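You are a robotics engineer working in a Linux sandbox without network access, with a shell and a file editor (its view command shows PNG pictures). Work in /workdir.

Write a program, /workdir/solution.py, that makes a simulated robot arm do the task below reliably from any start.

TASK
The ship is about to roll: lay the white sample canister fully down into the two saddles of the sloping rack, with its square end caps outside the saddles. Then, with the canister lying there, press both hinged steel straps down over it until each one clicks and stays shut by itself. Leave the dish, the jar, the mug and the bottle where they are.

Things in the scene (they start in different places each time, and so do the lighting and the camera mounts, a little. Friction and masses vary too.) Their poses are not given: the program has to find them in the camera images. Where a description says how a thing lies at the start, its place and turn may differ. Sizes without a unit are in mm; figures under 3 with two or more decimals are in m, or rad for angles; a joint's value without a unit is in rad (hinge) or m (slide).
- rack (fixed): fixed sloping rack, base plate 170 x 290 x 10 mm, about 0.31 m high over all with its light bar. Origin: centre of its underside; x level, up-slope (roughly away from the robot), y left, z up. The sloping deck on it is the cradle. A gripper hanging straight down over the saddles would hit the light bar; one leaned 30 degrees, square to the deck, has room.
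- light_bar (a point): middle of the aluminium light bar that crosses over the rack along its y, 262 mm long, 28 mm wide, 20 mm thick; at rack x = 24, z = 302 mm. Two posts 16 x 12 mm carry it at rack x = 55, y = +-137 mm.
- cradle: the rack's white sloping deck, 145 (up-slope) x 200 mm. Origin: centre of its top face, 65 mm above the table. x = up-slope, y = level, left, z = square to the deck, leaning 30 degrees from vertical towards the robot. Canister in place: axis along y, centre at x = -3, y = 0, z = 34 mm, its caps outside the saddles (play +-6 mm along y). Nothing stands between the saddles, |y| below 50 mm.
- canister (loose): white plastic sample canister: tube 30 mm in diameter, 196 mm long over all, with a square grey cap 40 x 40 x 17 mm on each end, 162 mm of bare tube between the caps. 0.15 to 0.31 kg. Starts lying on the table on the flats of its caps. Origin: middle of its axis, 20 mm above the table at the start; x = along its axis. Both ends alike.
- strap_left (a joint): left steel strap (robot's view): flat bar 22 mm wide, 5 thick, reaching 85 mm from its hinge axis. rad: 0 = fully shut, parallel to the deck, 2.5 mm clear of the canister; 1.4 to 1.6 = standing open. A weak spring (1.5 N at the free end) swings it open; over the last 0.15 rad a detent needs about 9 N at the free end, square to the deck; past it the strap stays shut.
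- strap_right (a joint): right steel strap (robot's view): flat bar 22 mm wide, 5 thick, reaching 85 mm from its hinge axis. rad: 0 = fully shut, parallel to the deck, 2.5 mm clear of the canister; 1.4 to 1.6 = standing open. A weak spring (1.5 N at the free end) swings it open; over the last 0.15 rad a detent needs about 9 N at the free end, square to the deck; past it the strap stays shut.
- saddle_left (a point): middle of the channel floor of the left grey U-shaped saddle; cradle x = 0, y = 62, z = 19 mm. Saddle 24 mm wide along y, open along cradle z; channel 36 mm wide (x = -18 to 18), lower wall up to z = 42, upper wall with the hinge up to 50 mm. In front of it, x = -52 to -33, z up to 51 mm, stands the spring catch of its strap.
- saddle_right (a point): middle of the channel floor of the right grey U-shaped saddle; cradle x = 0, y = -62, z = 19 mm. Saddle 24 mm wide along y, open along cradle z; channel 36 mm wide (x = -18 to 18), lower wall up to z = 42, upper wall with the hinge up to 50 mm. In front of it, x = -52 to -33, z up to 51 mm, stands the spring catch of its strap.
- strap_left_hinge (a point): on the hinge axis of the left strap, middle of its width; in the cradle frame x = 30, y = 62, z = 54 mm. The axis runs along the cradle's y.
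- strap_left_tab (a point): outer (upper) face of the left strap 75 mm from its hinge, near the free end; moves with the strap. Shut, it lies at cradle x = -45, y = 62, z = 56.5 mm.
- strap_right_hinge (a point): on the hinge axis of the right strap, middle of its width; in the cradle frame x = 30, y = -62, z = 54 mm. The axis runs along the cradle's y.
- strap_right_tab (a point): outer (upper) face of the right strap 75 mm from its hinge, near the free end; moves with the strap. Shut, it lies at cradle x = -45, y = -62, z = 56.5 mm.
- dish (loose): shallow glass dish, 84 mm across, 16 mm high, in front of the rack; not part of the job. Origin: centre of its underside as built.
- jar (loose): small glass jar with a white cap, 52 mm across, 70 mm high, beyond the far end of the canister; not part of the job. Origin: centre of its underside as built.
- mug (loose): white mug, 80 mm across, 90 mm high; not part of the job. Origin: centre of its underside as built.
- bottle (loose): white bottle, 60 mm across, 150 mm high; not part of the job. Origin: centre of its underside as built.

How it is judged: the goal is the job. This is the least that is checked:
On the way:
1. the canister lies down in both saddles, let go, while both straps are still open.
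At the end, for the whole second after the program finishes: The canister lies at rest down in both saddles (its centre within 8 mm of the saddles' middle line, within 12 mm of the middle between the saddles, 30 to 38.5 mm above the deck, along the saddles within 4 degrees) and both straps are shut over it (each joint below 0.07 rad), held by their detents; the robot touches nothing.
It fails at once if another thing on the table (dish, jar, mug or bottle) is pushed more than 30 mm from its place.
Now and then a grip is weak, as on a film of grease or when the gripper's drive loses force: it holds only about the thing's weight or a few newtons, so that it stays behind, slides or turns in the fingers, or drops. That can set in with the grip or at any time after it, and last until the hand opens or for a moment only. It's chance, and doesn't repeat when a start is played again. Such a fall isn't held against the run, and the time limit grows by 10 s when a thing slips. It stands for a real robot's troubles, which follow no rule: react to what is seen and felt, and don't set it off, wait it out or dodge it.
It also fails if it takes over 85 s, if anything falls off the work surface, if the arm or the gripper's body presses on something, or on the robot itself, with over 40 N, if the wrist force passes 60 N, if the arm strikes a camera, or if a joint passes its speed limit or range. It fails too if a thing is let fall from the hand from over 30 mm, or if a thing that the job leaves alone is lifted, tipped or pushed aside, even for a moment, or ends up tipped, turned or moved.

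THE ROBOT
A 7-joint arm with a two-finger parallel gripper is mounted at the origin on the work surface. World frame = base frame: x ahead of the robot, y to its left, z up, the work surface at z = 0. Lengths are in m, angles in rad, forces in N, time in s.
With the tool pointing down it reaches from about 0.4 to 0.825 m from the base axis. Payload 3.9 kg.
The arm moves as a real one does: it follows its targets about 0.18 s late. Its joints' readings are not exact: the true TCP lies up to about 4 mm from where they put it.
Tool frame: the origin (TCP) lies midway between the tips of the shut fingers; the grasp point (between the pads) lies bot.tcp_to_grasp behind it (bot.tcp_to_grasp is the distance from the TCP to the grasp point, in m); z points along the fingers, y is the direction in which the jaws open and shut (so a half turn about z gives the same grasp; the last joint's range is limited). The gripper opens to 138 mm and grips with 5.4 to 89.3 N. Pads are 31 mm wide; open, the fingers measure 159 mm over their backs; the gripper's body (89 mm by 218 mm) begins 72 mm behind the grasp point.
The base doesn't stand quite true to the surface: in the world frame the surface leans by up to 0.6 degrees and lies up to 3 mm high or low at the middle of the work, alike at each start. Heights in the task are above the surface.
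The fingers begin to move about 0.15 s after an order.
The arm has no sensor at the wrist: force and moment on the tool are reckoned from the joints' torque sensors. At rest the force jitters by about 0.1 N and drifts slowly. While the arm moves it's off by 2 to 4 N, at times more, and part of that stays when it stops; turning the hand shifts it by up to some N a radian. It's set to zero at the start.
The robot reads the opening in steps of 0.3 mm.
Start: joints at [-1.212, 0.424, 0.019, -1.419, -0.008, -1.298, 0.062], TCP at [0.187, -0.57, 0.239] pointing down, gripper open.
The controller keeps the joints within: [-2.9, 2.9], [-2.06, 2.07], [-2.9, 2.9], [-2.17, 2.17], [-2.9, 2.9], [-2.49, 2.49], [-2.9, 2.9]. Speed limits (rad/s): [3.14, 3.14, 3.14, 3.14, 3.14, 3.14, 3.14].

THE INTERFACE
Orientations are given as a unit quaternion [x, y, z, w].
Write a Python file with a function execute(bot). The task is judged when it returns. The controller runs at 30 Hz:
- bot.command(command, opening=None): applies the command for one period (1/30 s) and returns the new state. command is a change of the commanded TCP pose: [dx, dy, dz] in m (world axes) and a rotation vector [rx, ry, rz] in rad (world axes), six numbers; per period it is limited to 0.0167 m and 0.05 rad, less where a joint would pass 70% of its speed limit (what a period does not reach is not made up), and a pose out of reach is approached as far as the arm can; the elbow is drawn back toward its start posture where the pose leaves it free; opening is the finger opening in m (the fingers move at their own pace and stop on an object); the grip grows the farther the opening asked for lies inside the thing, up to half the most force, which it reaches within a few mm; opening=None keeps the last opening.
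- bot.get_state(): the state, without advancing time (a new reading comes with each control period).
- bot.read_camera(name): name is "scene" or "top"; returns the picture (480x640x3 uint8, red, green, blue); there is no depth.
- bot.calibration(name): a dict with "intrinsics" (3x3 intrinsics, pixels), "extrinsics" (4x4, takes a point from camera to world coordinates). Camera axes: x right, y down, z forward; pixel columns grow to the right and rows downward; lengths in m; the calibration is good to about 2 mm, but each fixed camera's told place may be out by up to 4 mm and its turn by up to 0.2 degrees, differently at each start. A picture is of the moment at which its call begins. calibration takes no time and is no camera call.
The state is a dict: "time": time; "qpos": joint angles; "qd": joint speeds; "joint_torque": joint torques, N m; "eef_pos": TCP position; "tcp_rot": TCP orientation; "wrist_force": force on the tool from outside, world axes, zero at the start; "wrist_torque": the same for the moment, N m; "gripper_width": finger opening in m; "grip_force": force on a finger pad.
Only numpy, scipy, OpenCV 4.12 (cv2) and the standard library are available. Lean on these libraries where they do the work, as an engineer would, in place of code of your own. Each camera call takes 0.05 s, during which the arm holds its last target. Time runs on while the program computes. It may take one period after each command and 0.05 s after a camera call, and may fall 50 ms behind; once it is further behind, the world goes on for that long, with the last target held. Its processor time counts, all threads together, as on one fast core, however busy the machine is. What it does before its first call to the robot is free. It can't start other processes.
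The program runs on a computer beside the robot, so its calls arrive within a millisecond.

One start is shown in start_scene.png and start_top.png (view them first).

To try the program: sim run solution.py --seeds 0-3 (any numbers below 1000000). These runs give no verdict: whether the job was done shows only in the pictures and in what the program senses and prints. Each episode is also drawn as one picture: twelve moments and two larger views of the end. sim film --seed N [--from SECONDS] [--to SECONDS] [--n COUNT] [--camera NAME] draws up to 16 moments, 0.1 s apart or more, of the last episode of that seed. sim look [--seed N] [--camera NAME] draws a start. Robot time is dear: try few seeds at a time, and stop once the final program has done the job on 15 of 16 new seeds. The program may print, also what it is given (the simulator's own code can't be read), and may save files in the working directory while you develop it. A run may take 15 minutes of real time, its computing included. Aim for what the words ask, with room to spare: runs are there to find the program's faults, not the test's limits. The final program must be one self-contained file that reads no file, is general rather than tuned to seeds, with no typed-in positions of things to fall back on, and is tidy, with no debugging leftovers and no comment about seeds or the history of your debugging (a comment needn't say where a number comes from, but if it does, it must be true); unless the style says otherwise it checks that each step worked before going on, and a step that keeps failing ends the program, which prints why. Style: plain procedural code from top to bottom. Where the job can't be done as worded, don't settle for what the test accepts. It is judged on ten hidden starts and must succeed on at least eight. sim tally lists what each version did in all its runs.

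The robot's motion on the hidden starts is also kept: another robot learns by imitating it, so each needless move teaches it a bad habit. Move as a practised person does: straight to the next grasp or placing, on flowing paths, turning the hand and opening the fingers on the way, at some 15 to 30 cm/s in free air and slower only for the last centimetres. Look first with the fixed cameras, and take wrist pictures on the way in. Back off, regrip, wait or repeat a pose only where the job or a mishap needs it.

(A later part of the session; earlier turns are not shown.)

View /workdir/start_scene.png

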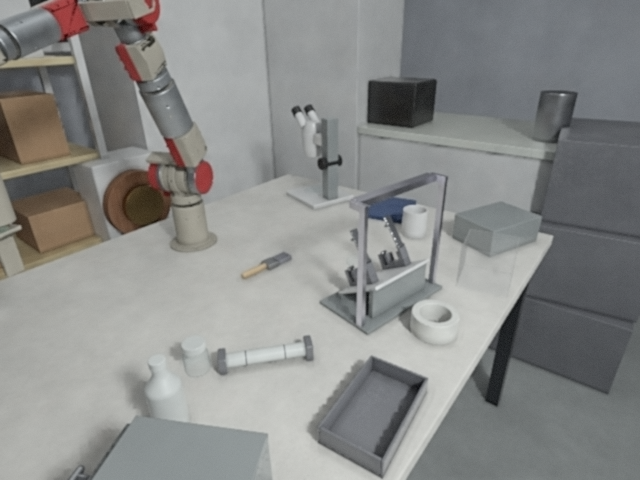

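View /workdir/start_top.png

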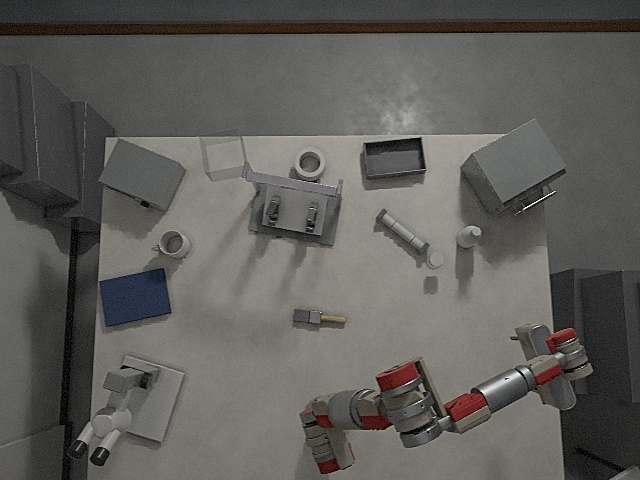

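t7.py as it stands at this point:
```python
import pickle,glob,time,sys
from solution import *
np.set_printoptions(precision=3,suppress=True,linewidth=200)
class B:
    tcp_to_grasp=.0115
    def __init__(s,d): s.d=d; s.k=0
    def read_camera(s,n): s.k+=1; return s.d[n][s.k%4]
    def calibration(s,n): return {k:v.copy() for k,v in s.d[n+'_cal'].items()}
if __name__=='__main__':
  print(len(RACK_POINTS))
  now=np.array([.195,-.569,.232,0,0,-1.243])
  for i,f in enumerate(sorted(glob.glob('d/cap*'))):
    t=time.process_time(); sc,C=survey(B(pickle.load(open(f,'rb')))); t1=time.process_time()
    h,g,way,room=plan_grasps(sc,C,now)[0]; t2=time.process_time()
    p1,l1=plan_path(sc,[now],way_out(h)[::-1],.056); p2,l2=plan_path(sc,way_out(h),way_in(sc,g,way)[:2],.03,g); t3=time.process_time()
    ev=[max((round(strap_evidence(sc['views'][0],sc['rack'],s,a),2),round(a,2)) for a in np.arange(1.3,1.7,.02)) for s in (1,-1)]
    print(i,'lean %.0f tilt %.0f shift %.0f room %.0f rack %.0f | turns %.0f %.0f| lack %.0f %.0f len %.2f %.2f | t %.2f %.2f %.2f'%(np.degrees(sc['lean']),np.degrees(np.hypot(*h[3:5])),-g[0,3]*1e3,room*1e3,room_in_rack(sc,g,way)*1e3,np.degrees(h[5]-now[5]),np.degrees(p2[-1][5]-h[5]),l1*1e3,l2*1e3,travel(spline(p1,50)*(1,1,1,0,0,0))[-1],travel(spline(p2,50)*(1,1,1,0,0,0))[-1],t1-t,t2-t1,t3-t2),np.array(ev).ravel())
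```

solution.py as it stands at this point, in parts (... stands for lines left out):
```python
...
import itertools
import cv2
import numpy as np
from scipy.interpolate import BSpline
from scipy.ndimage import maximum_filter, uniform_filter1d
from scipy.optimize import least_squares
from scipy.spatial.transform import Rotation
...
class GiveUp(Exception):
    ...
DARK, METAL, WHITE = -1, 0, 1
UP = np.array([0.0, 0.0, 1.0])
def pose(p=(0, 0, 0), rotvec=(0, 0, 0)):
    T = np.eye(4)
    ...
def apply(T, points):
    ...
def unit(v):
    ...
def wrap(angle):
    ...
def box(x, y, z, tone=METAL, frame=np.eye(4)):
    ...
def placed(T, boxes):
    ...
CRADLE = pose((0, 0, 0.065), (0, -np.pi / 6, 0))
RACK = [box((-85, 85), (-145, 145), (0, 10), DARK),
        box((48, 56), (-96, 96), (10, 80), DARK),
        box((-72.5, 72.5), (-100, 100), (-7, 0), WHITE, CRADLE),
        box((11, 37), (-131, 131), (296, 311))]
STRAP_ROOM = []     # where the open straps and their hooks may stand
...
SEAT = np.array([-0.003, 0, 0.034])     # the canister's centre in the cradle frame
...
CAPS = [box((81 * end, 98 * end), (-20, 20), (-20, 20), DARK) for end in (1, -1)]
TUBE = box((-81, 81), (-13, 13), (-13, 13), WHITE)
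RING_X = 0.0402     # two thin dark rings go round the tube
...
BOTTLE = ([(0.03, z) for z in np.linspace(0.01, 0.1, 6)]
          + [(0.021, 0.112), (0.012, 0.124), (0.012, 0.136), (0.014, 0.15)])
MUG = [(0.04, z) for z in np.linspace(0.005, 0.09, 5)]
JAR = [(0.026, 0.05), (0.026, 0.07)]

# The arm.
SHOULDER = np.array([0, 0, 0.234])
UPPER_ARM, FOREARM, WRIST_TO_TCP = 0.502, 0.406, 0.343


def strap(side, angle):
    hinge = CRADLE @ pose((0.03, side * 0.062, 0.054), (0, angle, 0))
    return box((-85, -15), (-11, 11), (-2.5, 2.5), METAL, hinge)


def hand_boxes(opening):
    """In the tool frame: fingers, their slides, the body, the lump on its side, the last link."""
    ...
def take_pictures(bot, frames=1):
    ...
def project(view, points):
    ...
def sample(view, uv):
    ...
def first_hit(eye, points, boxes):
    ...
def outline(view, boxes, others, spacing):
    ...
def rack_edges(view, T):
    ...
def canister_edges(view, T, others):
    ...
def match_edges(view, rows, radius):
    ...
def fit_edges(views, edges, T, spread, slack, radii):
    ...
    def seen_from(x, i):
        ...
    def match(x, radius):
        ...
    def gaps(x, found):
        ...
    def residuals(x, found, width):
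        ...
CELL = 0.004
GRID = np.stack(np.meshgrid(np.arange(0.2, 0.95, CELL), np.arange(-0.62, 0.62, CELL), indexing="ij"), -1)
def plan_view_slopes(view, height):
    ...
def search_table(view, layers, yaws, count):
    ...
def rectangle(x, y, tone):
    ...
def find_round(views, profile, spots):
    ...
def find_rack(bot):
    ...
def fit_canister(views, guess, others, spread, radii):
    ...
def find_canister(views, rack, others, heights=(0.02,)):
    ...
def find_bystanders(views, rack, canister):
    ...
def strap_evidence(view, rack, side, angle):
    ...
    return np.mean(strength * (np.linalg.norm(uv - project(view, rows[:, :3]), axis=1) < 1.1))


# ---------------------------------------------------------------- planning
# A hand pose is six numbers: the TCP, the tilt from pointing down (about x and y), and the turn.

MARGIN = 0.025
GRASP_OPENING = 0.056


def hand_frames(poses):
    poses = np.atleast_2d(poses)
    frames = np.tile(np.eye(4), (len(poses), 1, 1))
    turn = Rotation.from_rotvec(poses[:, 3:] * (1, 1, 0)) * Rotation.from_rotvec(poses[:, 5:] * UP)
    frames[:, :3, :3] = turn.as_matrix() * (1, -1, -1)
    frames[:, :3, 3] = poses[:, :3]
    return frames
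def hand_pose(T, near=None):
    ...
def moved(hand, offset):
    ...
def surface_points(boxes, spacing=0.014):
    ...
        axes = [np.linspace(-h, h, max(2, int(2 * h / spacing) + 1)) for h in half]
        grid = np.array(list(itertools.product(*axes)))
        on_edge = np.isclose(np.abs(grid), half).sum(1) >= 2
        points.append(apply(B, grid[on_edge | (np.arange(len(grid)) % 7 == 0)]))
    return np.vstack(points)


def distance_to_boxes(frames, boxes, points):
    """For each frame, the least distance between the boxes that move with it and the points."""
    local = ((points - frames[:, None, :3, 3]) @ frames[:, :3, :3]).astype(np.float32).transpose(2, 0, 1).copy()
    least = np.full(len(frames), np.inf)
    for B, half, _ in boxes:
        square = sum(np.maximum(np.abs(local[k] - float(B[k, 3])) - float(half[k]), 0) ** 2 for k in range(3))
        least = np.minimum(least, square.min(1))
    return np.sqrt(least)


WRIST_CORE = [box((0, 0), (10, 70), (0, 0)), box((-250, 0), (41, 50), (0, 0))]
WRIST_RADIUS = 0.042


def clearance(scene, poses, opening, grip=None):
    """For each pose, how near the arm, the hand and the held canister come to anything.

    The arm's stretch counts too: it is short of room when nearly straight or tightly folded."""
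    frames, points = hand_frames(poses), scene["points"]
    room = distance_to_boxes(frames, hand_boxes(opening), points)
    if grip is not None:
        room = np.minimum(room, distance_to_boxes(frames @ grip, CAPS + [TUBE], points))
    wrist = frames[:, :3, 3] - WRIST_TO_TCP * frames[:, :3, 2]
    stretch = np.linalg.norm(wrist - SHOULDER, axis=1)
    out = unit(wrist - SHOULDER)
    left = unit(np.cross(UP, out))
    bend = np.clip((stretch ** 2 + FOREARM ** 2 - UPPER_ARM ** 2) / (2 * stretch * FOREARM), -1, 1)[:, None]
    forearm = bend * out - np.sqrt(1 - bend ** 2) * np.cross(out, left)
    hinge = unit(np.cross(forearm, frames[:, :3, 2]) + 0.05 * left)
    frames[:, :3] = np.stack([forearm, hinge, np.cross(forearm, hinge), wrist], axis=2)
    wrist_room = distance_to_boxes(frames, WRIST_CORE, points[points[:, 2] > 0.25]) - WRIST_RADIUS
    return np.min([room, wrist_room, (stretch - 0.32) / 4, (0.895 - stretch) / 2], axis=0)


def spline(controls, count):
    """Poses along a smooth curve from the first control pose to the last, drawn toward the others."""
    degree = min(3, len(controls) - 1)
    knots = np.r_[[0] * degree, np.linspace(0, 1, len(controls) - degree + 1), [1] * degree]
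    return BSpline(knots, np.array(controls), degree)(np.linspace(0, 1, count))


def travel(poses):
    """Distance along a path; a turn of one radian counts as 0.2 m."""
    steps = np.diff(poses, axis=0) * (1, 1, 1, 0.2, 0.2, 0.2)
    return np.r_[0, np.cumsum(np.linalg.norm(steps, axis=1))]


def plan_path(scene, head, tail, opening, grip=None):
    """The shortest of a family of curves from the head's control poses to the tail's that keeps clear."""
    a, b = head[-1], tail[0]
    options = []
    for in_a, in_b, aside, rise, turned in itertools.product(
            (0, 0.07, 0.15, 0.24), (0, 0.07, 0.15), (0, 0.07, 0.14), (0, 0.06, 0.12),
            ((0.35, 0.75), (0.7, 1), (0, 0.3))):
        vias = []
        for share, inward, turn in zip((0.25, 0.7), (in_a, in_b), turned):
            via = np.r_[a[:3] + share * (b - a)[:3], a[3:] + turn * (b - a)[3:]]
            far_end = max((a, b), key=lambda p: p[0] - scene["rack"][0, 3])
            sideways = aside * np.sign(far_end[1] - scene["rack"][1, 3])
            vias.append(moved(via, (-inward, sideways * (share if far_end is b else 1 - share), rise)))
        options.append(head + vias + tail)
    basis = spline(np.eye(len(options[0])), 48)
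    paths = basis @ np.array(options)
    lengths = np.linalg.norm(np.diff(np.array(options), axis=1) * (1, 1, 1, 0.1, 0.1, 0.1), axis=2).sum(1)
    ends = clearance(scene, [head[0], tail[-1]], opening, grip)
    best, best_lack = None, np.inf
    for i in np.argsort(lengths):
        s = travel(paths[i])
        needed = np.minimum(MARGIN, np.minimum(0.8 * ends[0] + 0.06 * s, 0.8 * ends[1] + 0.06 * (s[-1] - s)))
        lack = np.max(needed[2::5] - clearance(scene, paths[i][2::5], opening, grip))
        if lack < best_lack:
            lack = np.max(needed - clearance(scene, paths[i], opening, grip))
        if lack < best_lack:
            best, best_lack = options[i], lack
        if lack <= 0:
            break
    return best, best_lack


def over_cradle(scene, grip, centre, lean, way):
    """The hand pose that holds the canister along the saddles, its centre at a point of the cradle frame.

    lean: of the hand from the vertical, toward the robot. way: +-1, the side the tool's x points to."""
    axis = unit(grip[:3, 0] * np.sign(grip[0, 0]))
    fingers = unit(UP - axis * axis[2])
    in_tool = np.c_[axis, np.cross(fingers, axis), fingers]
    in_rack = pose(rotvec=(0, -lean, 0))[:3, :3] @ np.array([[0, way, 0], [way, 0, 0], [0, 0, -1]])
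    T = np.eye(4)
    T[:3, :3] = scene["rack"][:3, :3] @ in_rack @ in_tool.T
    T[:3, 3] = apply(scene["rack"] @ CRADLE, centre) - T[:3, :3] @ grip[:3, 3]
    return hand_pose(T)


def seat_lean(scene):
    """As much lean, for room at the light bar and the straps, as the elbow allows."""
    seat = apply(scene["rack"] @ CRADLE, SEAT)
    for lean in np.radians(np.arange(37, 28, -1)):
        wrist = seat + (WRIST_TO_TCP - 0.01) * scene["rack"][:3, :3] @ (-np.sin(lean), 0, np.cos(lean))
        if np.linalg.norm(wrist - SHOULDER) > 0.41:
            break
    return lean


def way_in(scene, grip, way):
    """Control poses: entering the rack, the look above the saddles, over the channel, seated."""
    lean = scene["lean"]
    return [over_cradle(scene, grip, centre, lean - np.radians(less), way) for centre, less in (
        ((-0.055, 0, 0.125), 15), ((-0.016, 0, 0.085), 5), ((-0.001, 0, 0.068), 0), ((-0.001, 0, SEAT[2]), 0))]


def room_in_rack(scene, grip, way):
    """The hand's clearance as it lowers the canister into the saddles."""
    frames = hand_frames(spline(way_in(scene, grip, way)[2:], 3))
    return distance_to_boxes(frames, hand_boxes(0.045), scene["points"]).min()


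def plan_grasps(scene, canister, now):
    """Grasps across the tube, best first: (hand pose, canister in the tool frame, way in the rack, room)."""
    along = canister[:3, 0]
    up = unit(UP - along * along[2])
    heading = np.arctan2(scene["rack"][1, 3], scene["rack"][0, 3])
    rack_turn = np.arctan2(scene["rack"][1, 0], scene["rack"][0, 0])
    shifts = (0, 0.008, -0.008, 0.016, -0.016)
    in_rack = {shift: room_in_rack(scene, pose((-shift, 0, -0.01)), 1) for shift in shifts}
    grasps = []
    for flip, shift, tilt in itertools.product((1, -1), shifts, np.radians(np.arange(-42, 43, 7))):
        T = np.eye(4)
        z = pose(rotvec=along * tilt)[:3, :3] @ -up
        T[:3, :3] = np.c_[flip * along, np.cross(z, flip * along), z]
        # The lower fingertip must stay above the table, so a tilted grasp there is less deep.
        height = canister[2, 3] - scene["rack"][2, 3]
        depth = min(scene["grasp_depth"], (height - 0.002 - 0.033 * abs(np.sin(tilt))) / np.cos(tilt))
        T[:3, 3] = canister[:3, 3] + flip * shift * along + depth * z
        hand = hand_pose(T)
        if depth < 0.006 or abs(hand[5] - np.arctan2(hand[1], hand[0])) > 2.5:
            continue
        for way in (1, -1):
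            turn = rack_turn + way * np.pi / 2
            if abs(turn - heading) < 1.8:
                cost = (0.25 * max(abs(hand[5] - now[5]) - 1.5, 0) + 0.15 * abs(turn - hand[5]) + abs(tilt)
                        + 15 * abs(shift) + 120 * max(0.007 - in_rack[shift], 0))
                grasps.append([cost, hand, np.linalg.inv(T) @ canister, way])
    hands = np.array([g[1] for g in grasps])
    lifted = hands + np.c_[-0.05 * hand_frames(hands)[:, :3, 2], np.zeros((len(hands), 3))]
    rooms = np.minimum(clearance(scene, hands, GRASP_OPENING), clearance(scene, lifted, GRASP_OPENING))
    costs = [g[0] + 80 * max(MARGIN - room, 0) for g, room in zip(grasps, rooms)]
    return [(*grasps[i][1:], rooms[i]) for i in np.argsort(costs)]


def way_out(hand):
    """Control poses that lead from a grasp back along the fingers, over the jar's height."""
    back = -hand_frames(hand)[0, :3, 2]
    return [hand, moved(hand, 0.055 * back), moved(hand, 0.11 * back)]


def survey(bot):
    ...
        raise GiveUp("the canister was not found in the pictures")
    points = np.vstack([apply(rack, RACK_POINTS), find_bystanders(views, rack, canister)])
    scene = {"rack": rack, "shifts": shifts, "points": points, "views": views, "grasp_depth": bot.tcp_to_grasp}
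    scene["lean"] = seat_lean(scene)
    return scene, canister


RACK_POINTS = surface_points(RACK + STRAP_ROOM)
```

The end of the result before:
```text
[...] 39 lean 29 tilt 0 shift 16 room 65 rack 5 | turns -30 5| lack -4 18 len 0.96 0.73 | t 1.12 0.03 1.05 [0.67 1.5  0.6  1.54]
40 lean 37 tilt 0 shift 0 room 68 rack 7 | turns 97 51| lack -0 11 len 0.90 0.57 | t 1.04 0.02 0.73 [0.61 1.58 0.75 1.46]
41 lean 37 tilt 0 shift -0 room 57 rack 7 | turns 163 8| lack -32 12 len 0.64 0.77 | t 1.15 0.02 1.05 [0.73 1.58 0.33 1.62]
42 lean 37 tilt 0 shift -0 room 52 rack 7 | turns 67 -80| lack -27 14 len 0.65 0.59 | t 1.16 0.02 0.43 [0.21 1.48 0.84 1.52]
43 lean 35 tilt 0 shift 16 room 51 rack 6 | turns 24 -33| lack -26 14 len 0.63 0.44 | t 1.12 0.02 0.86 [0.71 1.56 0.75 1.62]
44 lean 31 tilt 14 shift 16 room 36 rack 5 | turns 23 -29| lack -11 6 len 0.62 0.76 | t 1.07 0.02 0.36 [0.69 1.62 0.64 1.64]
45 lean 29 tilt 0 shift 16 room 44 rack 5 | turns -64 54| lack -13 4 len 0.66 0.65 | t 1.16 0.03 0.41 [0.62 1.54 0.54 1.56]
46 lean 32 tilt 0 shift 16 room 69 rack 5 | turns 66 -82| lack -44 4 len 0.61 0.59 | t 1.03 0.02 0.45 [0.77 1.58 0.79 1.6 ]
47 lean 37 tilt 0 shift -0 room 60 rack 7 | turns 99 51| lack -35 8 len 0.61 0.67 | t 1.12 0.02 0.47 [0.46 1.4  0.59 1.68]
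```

```bash
cd /workdir; cat > t8.py <<'E'
from t7 import *
now=np.array([.195,-.569,.232,0,0,-1.243])
for i in (1,4,15,20,32,39,9):
    sc,C=survey(B(pickle.load(open('d/cap_%03d.pkl'%i,'rb'))));h,g,way,room=plan_grasps(sc,C,now)[0]
    p2,l2=plan_path(sc,way_out(h),way_in(sc,g,way)[:2],.03,g); P=spline(p2,24); F=hand_frames(P); Ri=np.linalg.inv(sc['rack'])
    print(i,l2,way); 
    print(' all ',(clearance(sc,P,.03,g)*1e3).astype(int)); print(' hand',(distance_to_boxes(F,hand_boxes(.03),sc['points'])*1e3).astype(int)); print(' can ',(distance_to_boxes(F@g,CAPS+[TUBE],sc['points'])*1e3).astype(int))
    print((apply(Ri,P[:,:3]).T*1e3).astype(int))
E
python3 t8.py
```

```text
1 0.013907297843524387 -1
 all  [31 11 12 16 27 41 39 39 45 35 25 18 13 11 12 15 18 23 28 33 37 33 22 13]
 hand [ 75  74  72  65  53  41  39  39  52 100 120 146 144 139 113  92  78  61  48  43  37  34  35  28]
 can  [ 31  11  12  16  27  46  69  99 108  86  84  98  90  77  58  48  49  52  58  45  39  33  22  13]
[[ 102  102  100   96   86   71   48   18  -16  -51  -85 -112 -131 -140 -142 -138 -131 -123 -117 -110 -103  -91  -74  -50]
 [ 298  298  298  297  297  295  294  291  287  281  272  259  242  221  197  171  143  114   86   59   35   16    4    0]
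 [   8   34   56   73   87   98  107  113  117  120  122  123  124  125  127  128  129  130  131  132  132  130  126  120]]
4 0.007652655062014655 1
 all  [34 17 18 21 28 41 46 58 64 55 47 39 33 29 26 25 25 25 23 19 21 23 19 13]
 hand [ 72  76  85  86  88  91  94  90  92 103 122 145 169 195 163 119  76  45  38  19  21  23  32  28]
 can  [ 34  17  18  21  28  41  46  58  78 101 122 139 149 151 129 103  59  25  23  32  27  25  19  13]
[[  63   63   61   57   49   35   15  -11  -41  -71  -98 -118 -127 -126 -119 -107  -95  -86  -83  -84  -85  -82  -72  -50]
 [-382 -382 -382 -383 -385 -388 -393 -398 -403 -405 -402 -391 -371 -342 -306 -265 -221 -175 -130  -89  -53  -25   -6    0]
 [   9   35   57   75   89  100  108  114  118  121  123  124  125  126  127  128  129  130  131  132  132  130  126  120]]
15 0.016308426373062828 1
 all  [31  9  9 13 22 38 57 58 48 38 28 20 14 12 12 15 19 24 29 28 26 26 20 13]
 hand [ 85  90  92  95 104 118 136 159 186 208 232 246 230 206 178 141  92  58  44  28  26  26  33  28]
 can  [ 31   9   9  13  22  38  57  82 115 157 206 215 181 152 130  93  50  29  31  40  29  28  20  13]
[[  32   32   30   26   17    3  -17  -45  -77 -108 -136 -155 -164 -161 -150 -135 -119 -105  -97  -94  -91  -85  -72  -50]
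 [-465 -465 -465 -464 -462 -459 -454 -447 -437 -424 -406 -384 -355 -322 -284 -243 -201 -159 -118  -81  -48  -22   -6    0]
 [   7   34   55   73   87   98  107  113  117  120  122  123  124  125  126  127  128  129  131  131  131  130  126  120]]
20 0.023596502502460738 -1
 all  [30  3  2  7 19 22 12  9 39 45 34 25 19 15 14 14 16 18 21 23 25 27 22 13]
 hand [ 72  72  69  61  45  22  12   9  39  62  93 126 129 121 105  88  69  59  53  47  40  37  36  28]
 can  [30  3  2  7 19 38 61 93 83 56 70 64 57 47 49 54 60 66 55 46 41 33 22 13]
[[  89   89   87   83   73   58   35    4  -30  -65  -99 -126 -144 -152 -152 -147 -139 -130 -121 -114 -105  -92  -75  -50]
 [ 280  280  279  278  276  272  267  259  250  239  225  210  193  175  155  134  112   90   68   47   28   13    3    0]
 [   8   34   56   74   88   99  107  113  117  120  122  123  124  125  126  127  128  130  131  132  131  130  126  120]]
32 0.02166897014820199 -1
 all  [31  6  3  4 10 21 31 41 50 61 73 60 43 26 24 30 42 36 42 44 43 35 23 13]
 hand [ 47  65  84  88  92  98 106 115 114 102  88  73  56  37  24  30  42  36  42  47  45  39  36  28]
 can  [31  6  3  4 10 21 31 41 50 61 73 60 43 26 25 36 46 61 57 49 44 35 23 13]
[[ -53  -53  -53  -53  -54  -55  -56  -57  -60  -63  -68  -75  -84  -95 -107 -117 -125 -130 -130 -124 -113  -97  -76  -50]
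 [ 305  305  305  303  301  297  291  282  272  259  244  227  208  187  164  141  117   93   70   48   29   13    3    0]
 [   6   32   54   72   86   97  105  111  115  118  120  121  122  123  124  126  127  129  130  131  131  130  126  120]]
39 0.017666376707874215 -1
 all  [32  8  7 10 20 41 63 60 55 49 44 40 37 35 34 33 32 31 30 30 29 28 22 14]
 hand [ 64  79  96 108 115 127 135 125 121 125 136 150 160 166 166 159 146 130 110  85  62  48  27  19]
 can  [ 32   8   7  10  20  41  63  94 131 153 162 174 183 187 186 177 163 146 120  89  63  39  22  14]
[[ -38  -38  -40  -44  -52  -66  -86 -113 -144 -177 -207 -232 -249 -257 -257 -250 -237 -218 -195 -169 -141 -111  -81  -51]
 [ 336  336  335  333  330  324  315  303  288  270  250  229  206  183  158  133  108   83   58   35   14   -1  -12  -15]
 [   7   33   56   75   93  111  128  147  166  184  201  216  227  235  239  238  233  222  207  188  167  147  131  120]]
9 0.009277720637508828 -1
 all  [23 20 22 18 16 35 31 40 42 35 29 24 20 18 17 18 19 20 22 24 26 27 19 14]
 hand [ 23  23  25  18  16  35  61  92 124 149 164 164 153 136 114  92  72  61  46  38  32  28  29  19]
 can  [ 35  20  22  26  37  37  31  40  66  91 114 121 116 104  86  68  56  51  53  46  34  27  19  14]
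[[  50   50   48   44   36   22    1  -26  -58  -90 -120 -144 -159 -165 -163 -156 -146 -136 -127 -118 -108  -94  -76  -51]
 [ 239  239  240  241  244  248  254  262  270  276  278  275  265  248  224  196  165  132  100   69   41   19    5    0]
 [   9   35   57   76   92  106  119  131  143  153  163  171  177  181  183  183  181  176  169  160  149  138  128  120]]
```

```bash
cd /workdir; python3 - <<'E'
s=open('solution.py').read()
def cut(a,b,new):
    global s
    i=s.index(a); j=s.index(b,i) if b else len(s); s=s[:i]+new+s[j:]
cut("def distance_to_boxes","def spline",'''def distance_to_boxes(frames, boxes, points):
    """For each frame, the least distance (negative inside) from the boxes that move with it to the points."""
    turns = frames[:, :3, :3].transpose(2, 0, 1).astype(np.float32)
    local = turns @ points.T.astype(np.float32) - np.sum(turns * frames[:, :3, 3], axis=2, dtype=np.float32)[..., None]
    least = np.full(len(frames), np.inf)
    for B, half, _ in boxes:
        beyond = np.abs(local - B[:3, 3, None, None].astype(np.float32)) - half[:, None, None].astype(np.float32)
        distance = np.sqrt(np.sum(np.maximum(beyond, 0) ** 2, axis=0)) + np.minimum(beyond.max(0), 0)
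        least = np.minimum(least, distance.min(1))
    return least


def clearances(scene, poses, opening, grip=None):
    """A row for each pose: the room left for the hand, the wrist, the arm's stretch and the held canister."""
    frames, points = hand_frames(poses), scene["points"]
    hand = distance_to_boxes(frames, hand_boxes(opening), points)
    load = np.ones(len(frames)) if grip is None else distance_to_boxes(frames @ grip, CAPS + [TUBE], points)
    wrist = frames[:, :3, 3] - WRIST_TO_TCP * frames[:, :3, 2]
    stretch = np.linalg.norm(wrist - SHOULDER, axis=1)
    out = unit(wrist - SHOULDER)
    left = unit(np.cross(UP, out))
    bend = np.clip((stretch ** 2 + FOREARM ** 2 - UPPER_ARM ** 2) / (2 * stretch * FOREARM), -1, 1)[:, None]
    forearm = bend * out - np.sqrt(1 - bend ** 2) * np.cross(out, left)
    hinge = unit(np.cross(forearm, frames[:, :3, 2]) + 0.05 * left)
    frames[:, :3] = np.stack([forearm, hinge, np.cross(forearm, hinge), wrist], axis=2)
    housing = distance_to_boxes(frames, WRIST_CORE, points[points[:, 2] > 0.25]) - WRIST_RADIUS
    return np.c_[hand, housing, np.minimum((stretch - 0.32) / 4, (0.895 - stretch) / 2), load]


''')
s=s.replace("UPPER_ARM, FOREARM, WRIST_TO_TCP = 0.502, 0.406, 0.343\n","""UPPER_ARM, FOREARM, WRIST_TO_TCP = 0.502, 0.406, 0.343
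WRIST_CORE = [box((0, 0), (10, 70), (0, 0)), box((-250, 0), (41, 50), (0, 0))]      # x along the forearm
WRIST_RADIUS = 0.042
""")
cut("def plan_path","def over_cradle",'''def plan_path(scene, head, tail, opening, grip=None):
    """Control poses of a short, clear curve: the head's, three free ones, the tail's. Also the room it lacks."""
    a, b = head[-1], tail[0]
    basis = spline(np.eye(len(head) + 3 + len(tail)), 36)
    free = basis[:, len(head):len(head) + 3]
    # Near its ends the path can't have more room than the fixed parts there allow.
    first, last = (clearances(scene, ends, opening, grip).min(0) - 0.002 for ends in (head[:2], tail[-2:]))
    weight = np.clip(free.sum(1) * 1.3 - 0.3, 0, 1)[:, None]
    at_ends = np.minimum(np.where(np.arange(36)[:, None] < 18, first, last), MARGIN)
    needed = weight * MARGIN + (1 - weight) * at_ends
    scale = np.array([1, 1, 1, 0.2, 0.2, 0.12])
    steps = np.kron(np.diff(np.eye(5), axis=0)[:, 1:4], np.diag(scale))

    def controls(x):
        return np.vstack([head, x.reshape(3, 6), tail])

    def lack(poses):
        return np.maximum(needed - clearances(scene, poses, opening, grip), 0)

    def residuals(x):
        chords = np.diff(np.vstack([a, x.reshape(3, 6), b]), axis=0) * scale
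        return np.r_[chords.ravel(), 12 * lack(basis @ controls(x)).ravel()]

    def jacobian(x):
        poses = basis @ controls(x)
        short = lack(poses) > 0
        slopes, rows = np.zeros((36, 4, 6)), short.any(1)
        if rows.any():
            nudged = poses[rows, None] + np.vstack([np.zeros(6), 0.001 * np.eye(6)])
            room = clearances(scene, nudged.reshape(-1, 6), opening, grip).reshape(-1, 7, 4)
            slopes[rows] = (room[:, :1] - room[:, 1:]).transpose(0, 2, 1) / 0.001
        return np.vstack([steps, 12 * np.einsum("sc,sk,skj->skcj", free, short, slopes).reshape(-1, 18)])

    # First guesses: straight, or round the front of the rack after swinging wide of its side.
    line = np.linspace(a, b, 5)[1:4]
    guesses = [line]
    outer = 0 if a[0] > b[0] else 2
    beside = np.sign((a, None, b)[outer][1] - scene["rack"][1, 3])
    for front, wide in itertools.product((0.12, 0.22), (0, 0.1, 0.2)):
        guess = line.copy()
        guess[:, 0] = np.minimum(guess[:, 0], scene["rack"][0, 3] - front)
        guess[:, 2] = np.maximum(guess[:, 2], 0.18)
        if wide:
            guess[outer] = moved((a, None, b)[outer], (0, beside * wide, 0.04))
            guess[1, 1] = guess[outer, 1]
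        guesses.append(guess)
    lowest = np.tile([-np.inf, -np.inf, min(a[2], b[2]) - 0.001, -np.inf, -np.inf, -np.inf], 3)
    best = (None, np.inf)
    for guess in sorted(guesses, key=lambda g: np.sum(residuals(g.ravel()) ** 2))[:3]:
        x = least_squares(residuals, guess.ravel(), jacobian, bounds=(lowest, np.inf), x_scale=np.tile(1 / scale, 3),
                          max_nfev=15, ftol=0.003).x
        best = min(best, (list(controls(x)), lack(basis @ controls(x)).max()), key=lambda found: found[1])
        if best[1] < 0.006:
            break
    return best


''')
cut("def plan_grasps","def way_out",'''def plan_grasp(scene, canister, now, shifts):
    """The best grasp across the tube, at one of the shifts from its middle.

    Returns the hand pose, the canister's pose in the tool frame, the way round for the rack, and the room."""
    along = canister[:3, 0]
    up = unit(UP - along * along[2])
    height = canister[2, 3] - scene["rack"][2, 3]
    heading = np.arctan2(scene["rack"][1, 3], scene["rack"][0, 3])
    rack_turn = np.arctan2(scene["rack"][1, 0], scene["rack"][0, 0])
    in_rack = {shift: room_in_rack(scene, pose((-shift, 0, -0.01)), 1) for shift in shifts}
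    grasps = []
    for flip, shift, tilt in itertools.product((1, -1), shifts, np.radians(np.arange(-42, 43, 7))):
        # The lower fingertip must stay above the table, so a tilted grasp there is less deep.
        depth = min(scene["grasp_depth"], (height - 0.002 - 0.033 * abs(np.sin(tilt))) / np.cos(tilt))
        z = pose(rotvec=along * tilt)[:3, :3] @ -up
        T = pose(canister[:3, 3] + flip * shift * along + depth * z)
        T[:3, :3] = np.c_[flip * along, np.cross(z, flip * along), z]
        hand = hand_pose(T)
        if depth < 0.007 or abs(hand[5] - np.arctan2(hand[1], hand[0])) > 2.5:
            continue
        for way in (1, -1):
            turn = rack_turn + way * np.pi / 2
            if abs(turn - heading) < 1.8:
                cost = (0.25 * max(abs(hand[5] - now[5]) - 1.5, 0) + 0.15 * abs(turn - hand[5]) + abs(tilt)
                        + 15 * abs(shift) + 120 * np.clip(0.007 - in_rack[shift], 0, 0.008))
                grasps.append((cost, hand, np.linalg.inv(T) @ canister, way))
    rooms = np.min([clearances(scene, [way_out(g[1])[k] for g in grasps], GRASP_OPENING).min(1) for k in (0, 1)],
                   axis=0)
    best = np.argmin([g[0] for g in grasps] + 80 * np.maximum(MARGIN - rooms, 0))
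    return (*grasps[best][1:], rooms[best])


def free_spot(scene, canister):
    """The nearest pose on the table, no farther from the robot, with room for the canister and a central grasp."""
    turn = np.arctan2(canister[1, 0], canister[0, 0])
    offsets = np.array([(x, y, 0) for x in np.arange(-8, 1) * 0.02 for y in np.arange(-8, 9) * 0.02])
    centres = np.r_[canister[:2, 3], scene["rack"][2, 3] + 0.02] + offsets
    hands = np.c_[centres - 0.01 * UP, np.tile((0, 0, turn), (len(centres), 1))]
    room = clearances(scene, hands, GRASP_OPENING, pose((0, 0, -0.01))).min(1)
    room = np.minimum(room, clearances(scene, hands + np.r_[0.05 * UP, 0, 0, np.pi], GRASP_OPENING).min(1))
    best = np.argmin(np.linalg.norm(offsets, axis=1) + 20 * np.maximum(MARGIN - room, 0))
    return pose(centres[best], turn * UP)


''')
s=s.replace("def way_out(hand):","def way_out(hand):")
s=s.replace("    back = -hand_frames(hand)[0, :3, 2]\n    return [hand, moved(hand, 0.055 * back), moved(hand, 0.11 * back)]","    back = -hand_frames(hand)[0, :3, 2]\n    return [hand, moved(hand, 0.05 * back), moved(hand, 0.1 * back)]")
s=s.replace("RACK_POINTS = surface_points(RACK + STRAP_ROOM)","RACK_POINTS = surface_points(RACK + STRAP_ROOM + [DISH_ROOM])")
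s=s.replace("SEAT = np","DISH_ROOM = box((-230, -110), (-90, 90), (16, 16))      # the glass dish stands somewhere in front\nSEAT = np")
s=s.replace("GRASP_OPENING = 0.056\n","GRASP_OPENING = 0.056\nCENTRAL = (0, 0.008, -0.008, 0.016, -0.016)     # grasps that fit between the straps\nOFF_CENTRE = (0.03, -0.03, 0.042, -0.042, 0.054, -0.054)\n")
open('solution.py','w').write(s)
s=open('t7.py').read()
s=s.replace("plan_grasps(sc,C,now)[0]; t2","plan_grasp(sc,C,now,CENTRAL)\n    if room<.014:\n        r=plan_grasp(sc,C,now,OFF_CENTRE); print('  off',r[3],r[1][:3,3],np.degrees(r[0][3:]),plan_path(sc,[now],way_out(r[0])[::-1],.056)[1],free_spot(sc,C)[:3,3]-C[:3,3])\n    t2")
s=s.replace(",np.array(ev).ravel())",",(clearances(sc,spline(p1,90),.056).min(0)*1e3).astype(int)[:3],(clearances(sc,spline(p2,90),.03,g)[15:].min(0)*1e3).astype(int));PL.append((sc,p1,p2,g))").replace("  now=","  PL=[];now=")
s+='''
  ims=[]
  for sc,p1,p2,g in PL:
    im=np.full((230,330,3),255,np.uint8); f=lambda p:(int(180-p[1]*280),int(250-p[0]*280))
    for p in sc['points']: cv2.circle(im,f(p),0,(0,0,0) if p[2]>.12 else (170,170,170))
    for pp,c in ((p1,(255,0,0)),(p2,(0,0,255))):
        P=spline(pp,60); cv2.polylines(im,[np.array([f(p) for p in P])],False,c)
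        for T in hand_frames(P[::6]): cv2.line(im,f(apply(T,(0,.109,-.12))),f(apply(T,(0,-.109,-.12))),tuple(max(k,170) for k in c))
    ims.append(im)
  cv2.imwrite('a.png',np.vstack([np.hstack(ims[i:i+6]) for i in range(0,48,6)]))
'''
open('t7.py','w').write(s)
E
export OMP_NUM_THREADS=1 OPENBLAS_NUM_THREADS=1; python3 t7.py
```

View /workdir/a.png

```text
947
0 lean 37 tilt 0 shift 0 room 73 rack 7 | turns 21 126| lack 0 1 len 0.69 0.65 | t 1.16 0.03 0.11 [95 89 66] [ 23 126  24  13]
1 lean 37 tilt 0 shift -0 room 74 rack 7 | turns 108 -114| lack 1 0 len 0.85 0.58 | t 1.11 0.02 0.17 [ 21 133  26] [ 21 167  24  13]
2 lean 37 tilt 7 shift -0 room 33 rack 7 | turns 49 100| lack 0 2 len 0.58 0.60 | t 1.14 0.02 0.08 [ 33 141  79] [ 28 149  35  13]
  off 0.029065856710076332 [ 0.042  0.    -0.011] [ -0.015  -0.001 -87.504] 0.00035320930182933946 [0.   0.04 0.  ]
3 lean 30 tilt 0 shift -16 room 6 rack -3 | turns -16 -0| lack 1 3 len 0.92 0.60 | t 1.09 0.13 0.16 [ 4 50 31] [ 17 109  24  13]
4 lean 37 tilt 0 shift -0 room 72 rack 7 | turns 117 32| lack 0 0 len 0.57 0.56 | t 1.03 0.02 0.10 [ 42 135  82] [ 27 163  29  13]
5 lean 37 tilt 0 shift -0 room 63 rack 7 | turns 33 -58| lack 0 1 len 0.96 0.60 | t 1.04 0.02 0.05 [ 63 265  43] [ 28 189  44  13]
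6 lean 29 tilt 0 shift 16 room 66 rack 5 | turns 43 115| lack 0 3 len 0.68 0.57 | t 0.99 0.02 0.11 [73 66 64] [ 19 113  24  13]
7 lean 37 tilt 0 shift 0 room 76 rack 7 | turns 44 -71| lack 0 0 len 0.89 0.54 | t 1.10 0.02 0.05 [107 213  52] [ 28 191  44  13]
8 lean 37 tilt 0 shift -0 room 59 rack 7 | turns 151 19| lack 0 2 len 0.64 0.49 | t 1.03 0.02 0.05 [ 92 159  59] [ 28 185  34  13]
9 lean 29 tilt 0 shift -0 room 24 rack -5 | turns 45 -56| lack 7 6 len 0.85 0.49 | t 1.19 0.03 0.45 [13 73 23] [ 18 122  24  13]
10 lean 37 tilt 0 shift -0 room 58 rack 7 | turns 18 133| lack 0 2 len 0.75 0.63 | t 1.16 0.02 0.12 [ 57 120  76] [ 21 152  24  13]
11 lean 37 tilt 0 shift -0 room 54 rack 7 | turns 164 -16| lack 0 0 len 0.55 0.59 | t 1.15 0.03 0.07 [ 55 224  53] [ 24 167  28  13]
12 lean 37 tilt 0 shift 0 room 63 rack 7 | turns 25 -53| lack 0 2 len 0.94 0.61 | t 1.27 0.03 0.06 [ 82 231  39] [ 28 186  28  13]
13 lean 29 tilt 0 shift 16 room 68 rack 5 | turns 112 42| lack 0 0 len 0.98 0.47 | t 1.09 0.03 0.12 [ 25 170  40] [ 19 182  24  13]
14 lean 37 tilt 0 shift -0 room 75 rack 7 | turns 13 -21| lack 0 1 len 0.83 0.49 | t 1.09 0.03 0.11 [ 22 123  57] [ 24 158  48  13]
15 lean 37 tilt 0 shift -0 room 77 rack 7 | turns -6 154| lack 0 2 len 0.54 0.64 | t 1.12 0.03 0.10 [ 85 216  76] [ 28 201  27  13]
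16 lean 37 tilt 0 shift -0 room 59 rack 7 | turns -34 10| lack 0 0 len 0.91 0.62 | t 1.15 0.03 0.05 [ 58 237  43] [ 28 186  40  13]
17 lean 29 tilt 0 shift 16 room 87 rack 5 | turns 133 25| lack 0 1 len 0.65 0.58 | t 1.06 0.03 0.09 [72 86 78] [ 19 125  19  13]
18 lean 30 tilt 0 shift 16 room 76 rack 5 | turns 128 -159| lack 0 3 len 1.00 0.70 | t 1.16 0.02 0.09 [ 33 188  46] [ 19 171  27  12]
19 lean 37 tilt 0 shift -0 room 84 rack 7 | turns 93 -124| lack 0 1 len 0.98 0.63 | t 1.11 0.02 0.07 [ 49 185  58] [ 28 190  34  13]
20 lean 37 tilt 0 shift -0 room 73 rack 7 | turns 106 -124| lack 0 1 len 0.95 0.61 | t 1.11 0.02 0.16 [ 23 112  45] [ 22 153  24  13]
21 lean 37 tilt 0 shift -0 room 61 rack 7 | turns 133 16| lack 0 1 len 0.68 0.59 | t 1.25 0.02 0.10 [ 91 124  59] [ 28 154  25  13]
  off 0.027763808146119118 [-0.042  0.    -0.011] [ -6.861   1.39  -11.304] 0.002533306926488881 [0.   0.08 0.  ]
22 lean 37 tilt 7 shift 16 room 5 rack 8 | turns 60 -74| lack 3 2 len 0.96 0.59 | t 1.07 0.13 0.17 [ 0 78 41] [  1 139  35  13]
23 lean 37 tilt 0 shift -0 room 24 rack 7 | turns 54 95| lack 3 2 len 0.69 0.42 | t 1.04 0.02 0.14 [19 24 33] [21 97 24 13]
24 lean 37 tilt 0 shift -0 room 58 rack 7 | turns 126 -145| lack 0 3 len 0.97 0.67 | t 1.04 0.02 0.07 [ 43 190  43] [ 27 185  24  11]
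25 lean 37 tilt 0 shift -0 room 52 rack 7 | turns 106 51| lack 0 1 len 0.67 0.41 | t 0.97 0.03 0.09 [57 72 52] [ 28 125  35  13]
26 lean 37 tilt 0 shift -0 room 62 rack 7 | turns 42 -55| lack 0 0 len 0.63 0.37 | t 1.13 0.02 0.04 [ 77 117  61] [ 28 154  40  13]
  off 0.02763129211962223 [ 0.042 -0.    -0.011] [ -0.005  -0.022 -13.135] 0.008908211812376977 [-0.04  0.02  0.  ]
27 lean 31 tilt 14 shift 16 room 7 rack 5 | turns 58 -82| lack 2 6 len 0.95 0.57 | t 1.17 0.17 0.14 [  2 141  35] [ 10 182  26  12]
28 lean 37 tilt 0 shift -0 room 61 rack 7 | turns 168 -21| lack 0 1 len 0.70 0.60 | t 1.08 0.03 0.13 [ 60 131  72] [ 24 124  23  13]
29 lean 37 tilt 0 shift -0 room 63 rack 7 | turns 139 16| lack 0 0 len 0.64 0.59 | t 1.12 0.03 0.12 [ 59 155  75] [ 23 163  24  13]
30 lean 37 tilt 0 shift -0 room 60 rack 7 | turns 20 144| lack 0 1 len 0.68 0.52 | t 1.11 0.03 0.09 [59 81 66] [ 28 130  28  13]
31 lean 37 tilt 0 shift -0 room 91 rack 7 | turns 8 -28| lack 0 1 len 0.90 0.59 | t 1.05 0.03 0.11 [ 21 165  61] [ 24 185  41  13]
32 lean 37 tilt 0 shift 0 room 47 rack 7 | turns -13 -11| lack 0 0 len 0.86 0.44 | t 1.08 0.03 0.08 [ 32 148  54] [ 25 177  38  13]
33 lean 37 tilt 0 shift -0 room 54 rack 7 | turns -37 11| lack 1 0 len 0.96 0.53 | t 1.04 0.03 0.12 [ 21 152  39] [ 24 181  29  13]
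34 lean 37 tilt 0 shift -0 room 94 rack 7 | turns -78 63| lack 0 1 len 0.68 0.56 | t 1.04 0.04 0.09 [ 49 143  79] [ 28 172  39  13]
35 lean 37 tilt 0 shift -0 room 57 rack 7 | turns 6 -12| lack 0 1 len 0.82 0.60 | t 1.05 0.03 0.08 [ 58 191  46] [ 28 185  40  13]
36 lean 29 tilt 0 shift 16 room 73 rack 5 | turns 144 14| lack 0 1 len 0.65 0.62 | t 1.00 0.03 0.07 [ 63 141  77] [ 19 165  25  13]
37 lean 37 tilt 0 shift -0 room 73 rack 7 | turns -14 1| lack 0 1 len 0.85 0.58 | t 0.99 0.02 0.12 [ 23 181  38] [ 23 185  24  13]
38 lean 33 tilt 7 shift 16 room 25 rack 5 | turns 93 72| lack 0 0 len 0.71 0.52 | t 1.00 0.03 0.09 [24 62 75] [ 19 120  26  13]
39 lean 29 tilt 0 shift 16 room 65 rack 5 | turns -30 5| lack 0 1 len 0.94 0.52 | t 1.03 0.03 0.09 [ 23 172  34] [ 19 178  25  13]
40 lean 37 tilt 0 shift 0 room 68 rack 7 | turns 97 51| lack 1 1 len 0.89 0.48 | t 1.01 0.02 0.13 [ 22 142  41] [ 24 174  32  13]
41 lean 37 tilt 0 shift -0 room 57 rack 7 | turns 163 8| lack 0 0 len 0.64 0.58 | t 1.14 0.02 0.04 [ 56 230  72] [ 28 174  35  13]
42 lean 37 tilt 0 shift -0 room 52 rack 7 | turns 67 -80| lack 0 0 len 0.65 0.41 | t 1.13 0.03 0.04 [88 97 51] [ 28 138  26  13]
43 lean 35 tilt 0 shift 16 room 51 rack 6 | turns 24 -33| lack 0 0 len 0.62 0.42 | t 1.05 0.02 0.08 [59 50 80] [ 19 106  25  13]
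44 lean 31 tilt 14 shift 16 room 36 rack 5 | turns 23 -29| lack 0 4 len 0.61 0.65 | t 0.97 0.03 0.08 [ 36 224  64] [ 18 175  25  12]
45 lean 29 tilt 0 shift 16 room 44 rack 5 | turns -64 54| lack 0 1 len 0.65 0.50 | t 0.98 0.03 0.09 [39 44 79] [ 18 103  22  13]
46 lean 32 tilt 0 shift 16 room 69 rack 5 | turns 66 -82| lack 0 0 len 0.61 0.43 | t 0.96 0.03 0.08 [79 79 69] [ 19 122  24  13]
47 lean 37 tilt 0 shift -0 room 60 rack 7 | turns 99 51| lack 0 0 len 0.60 0.64 | t 1.05 0.02 0.07 [ 60 221  82] [ 28 192  43  13]
```

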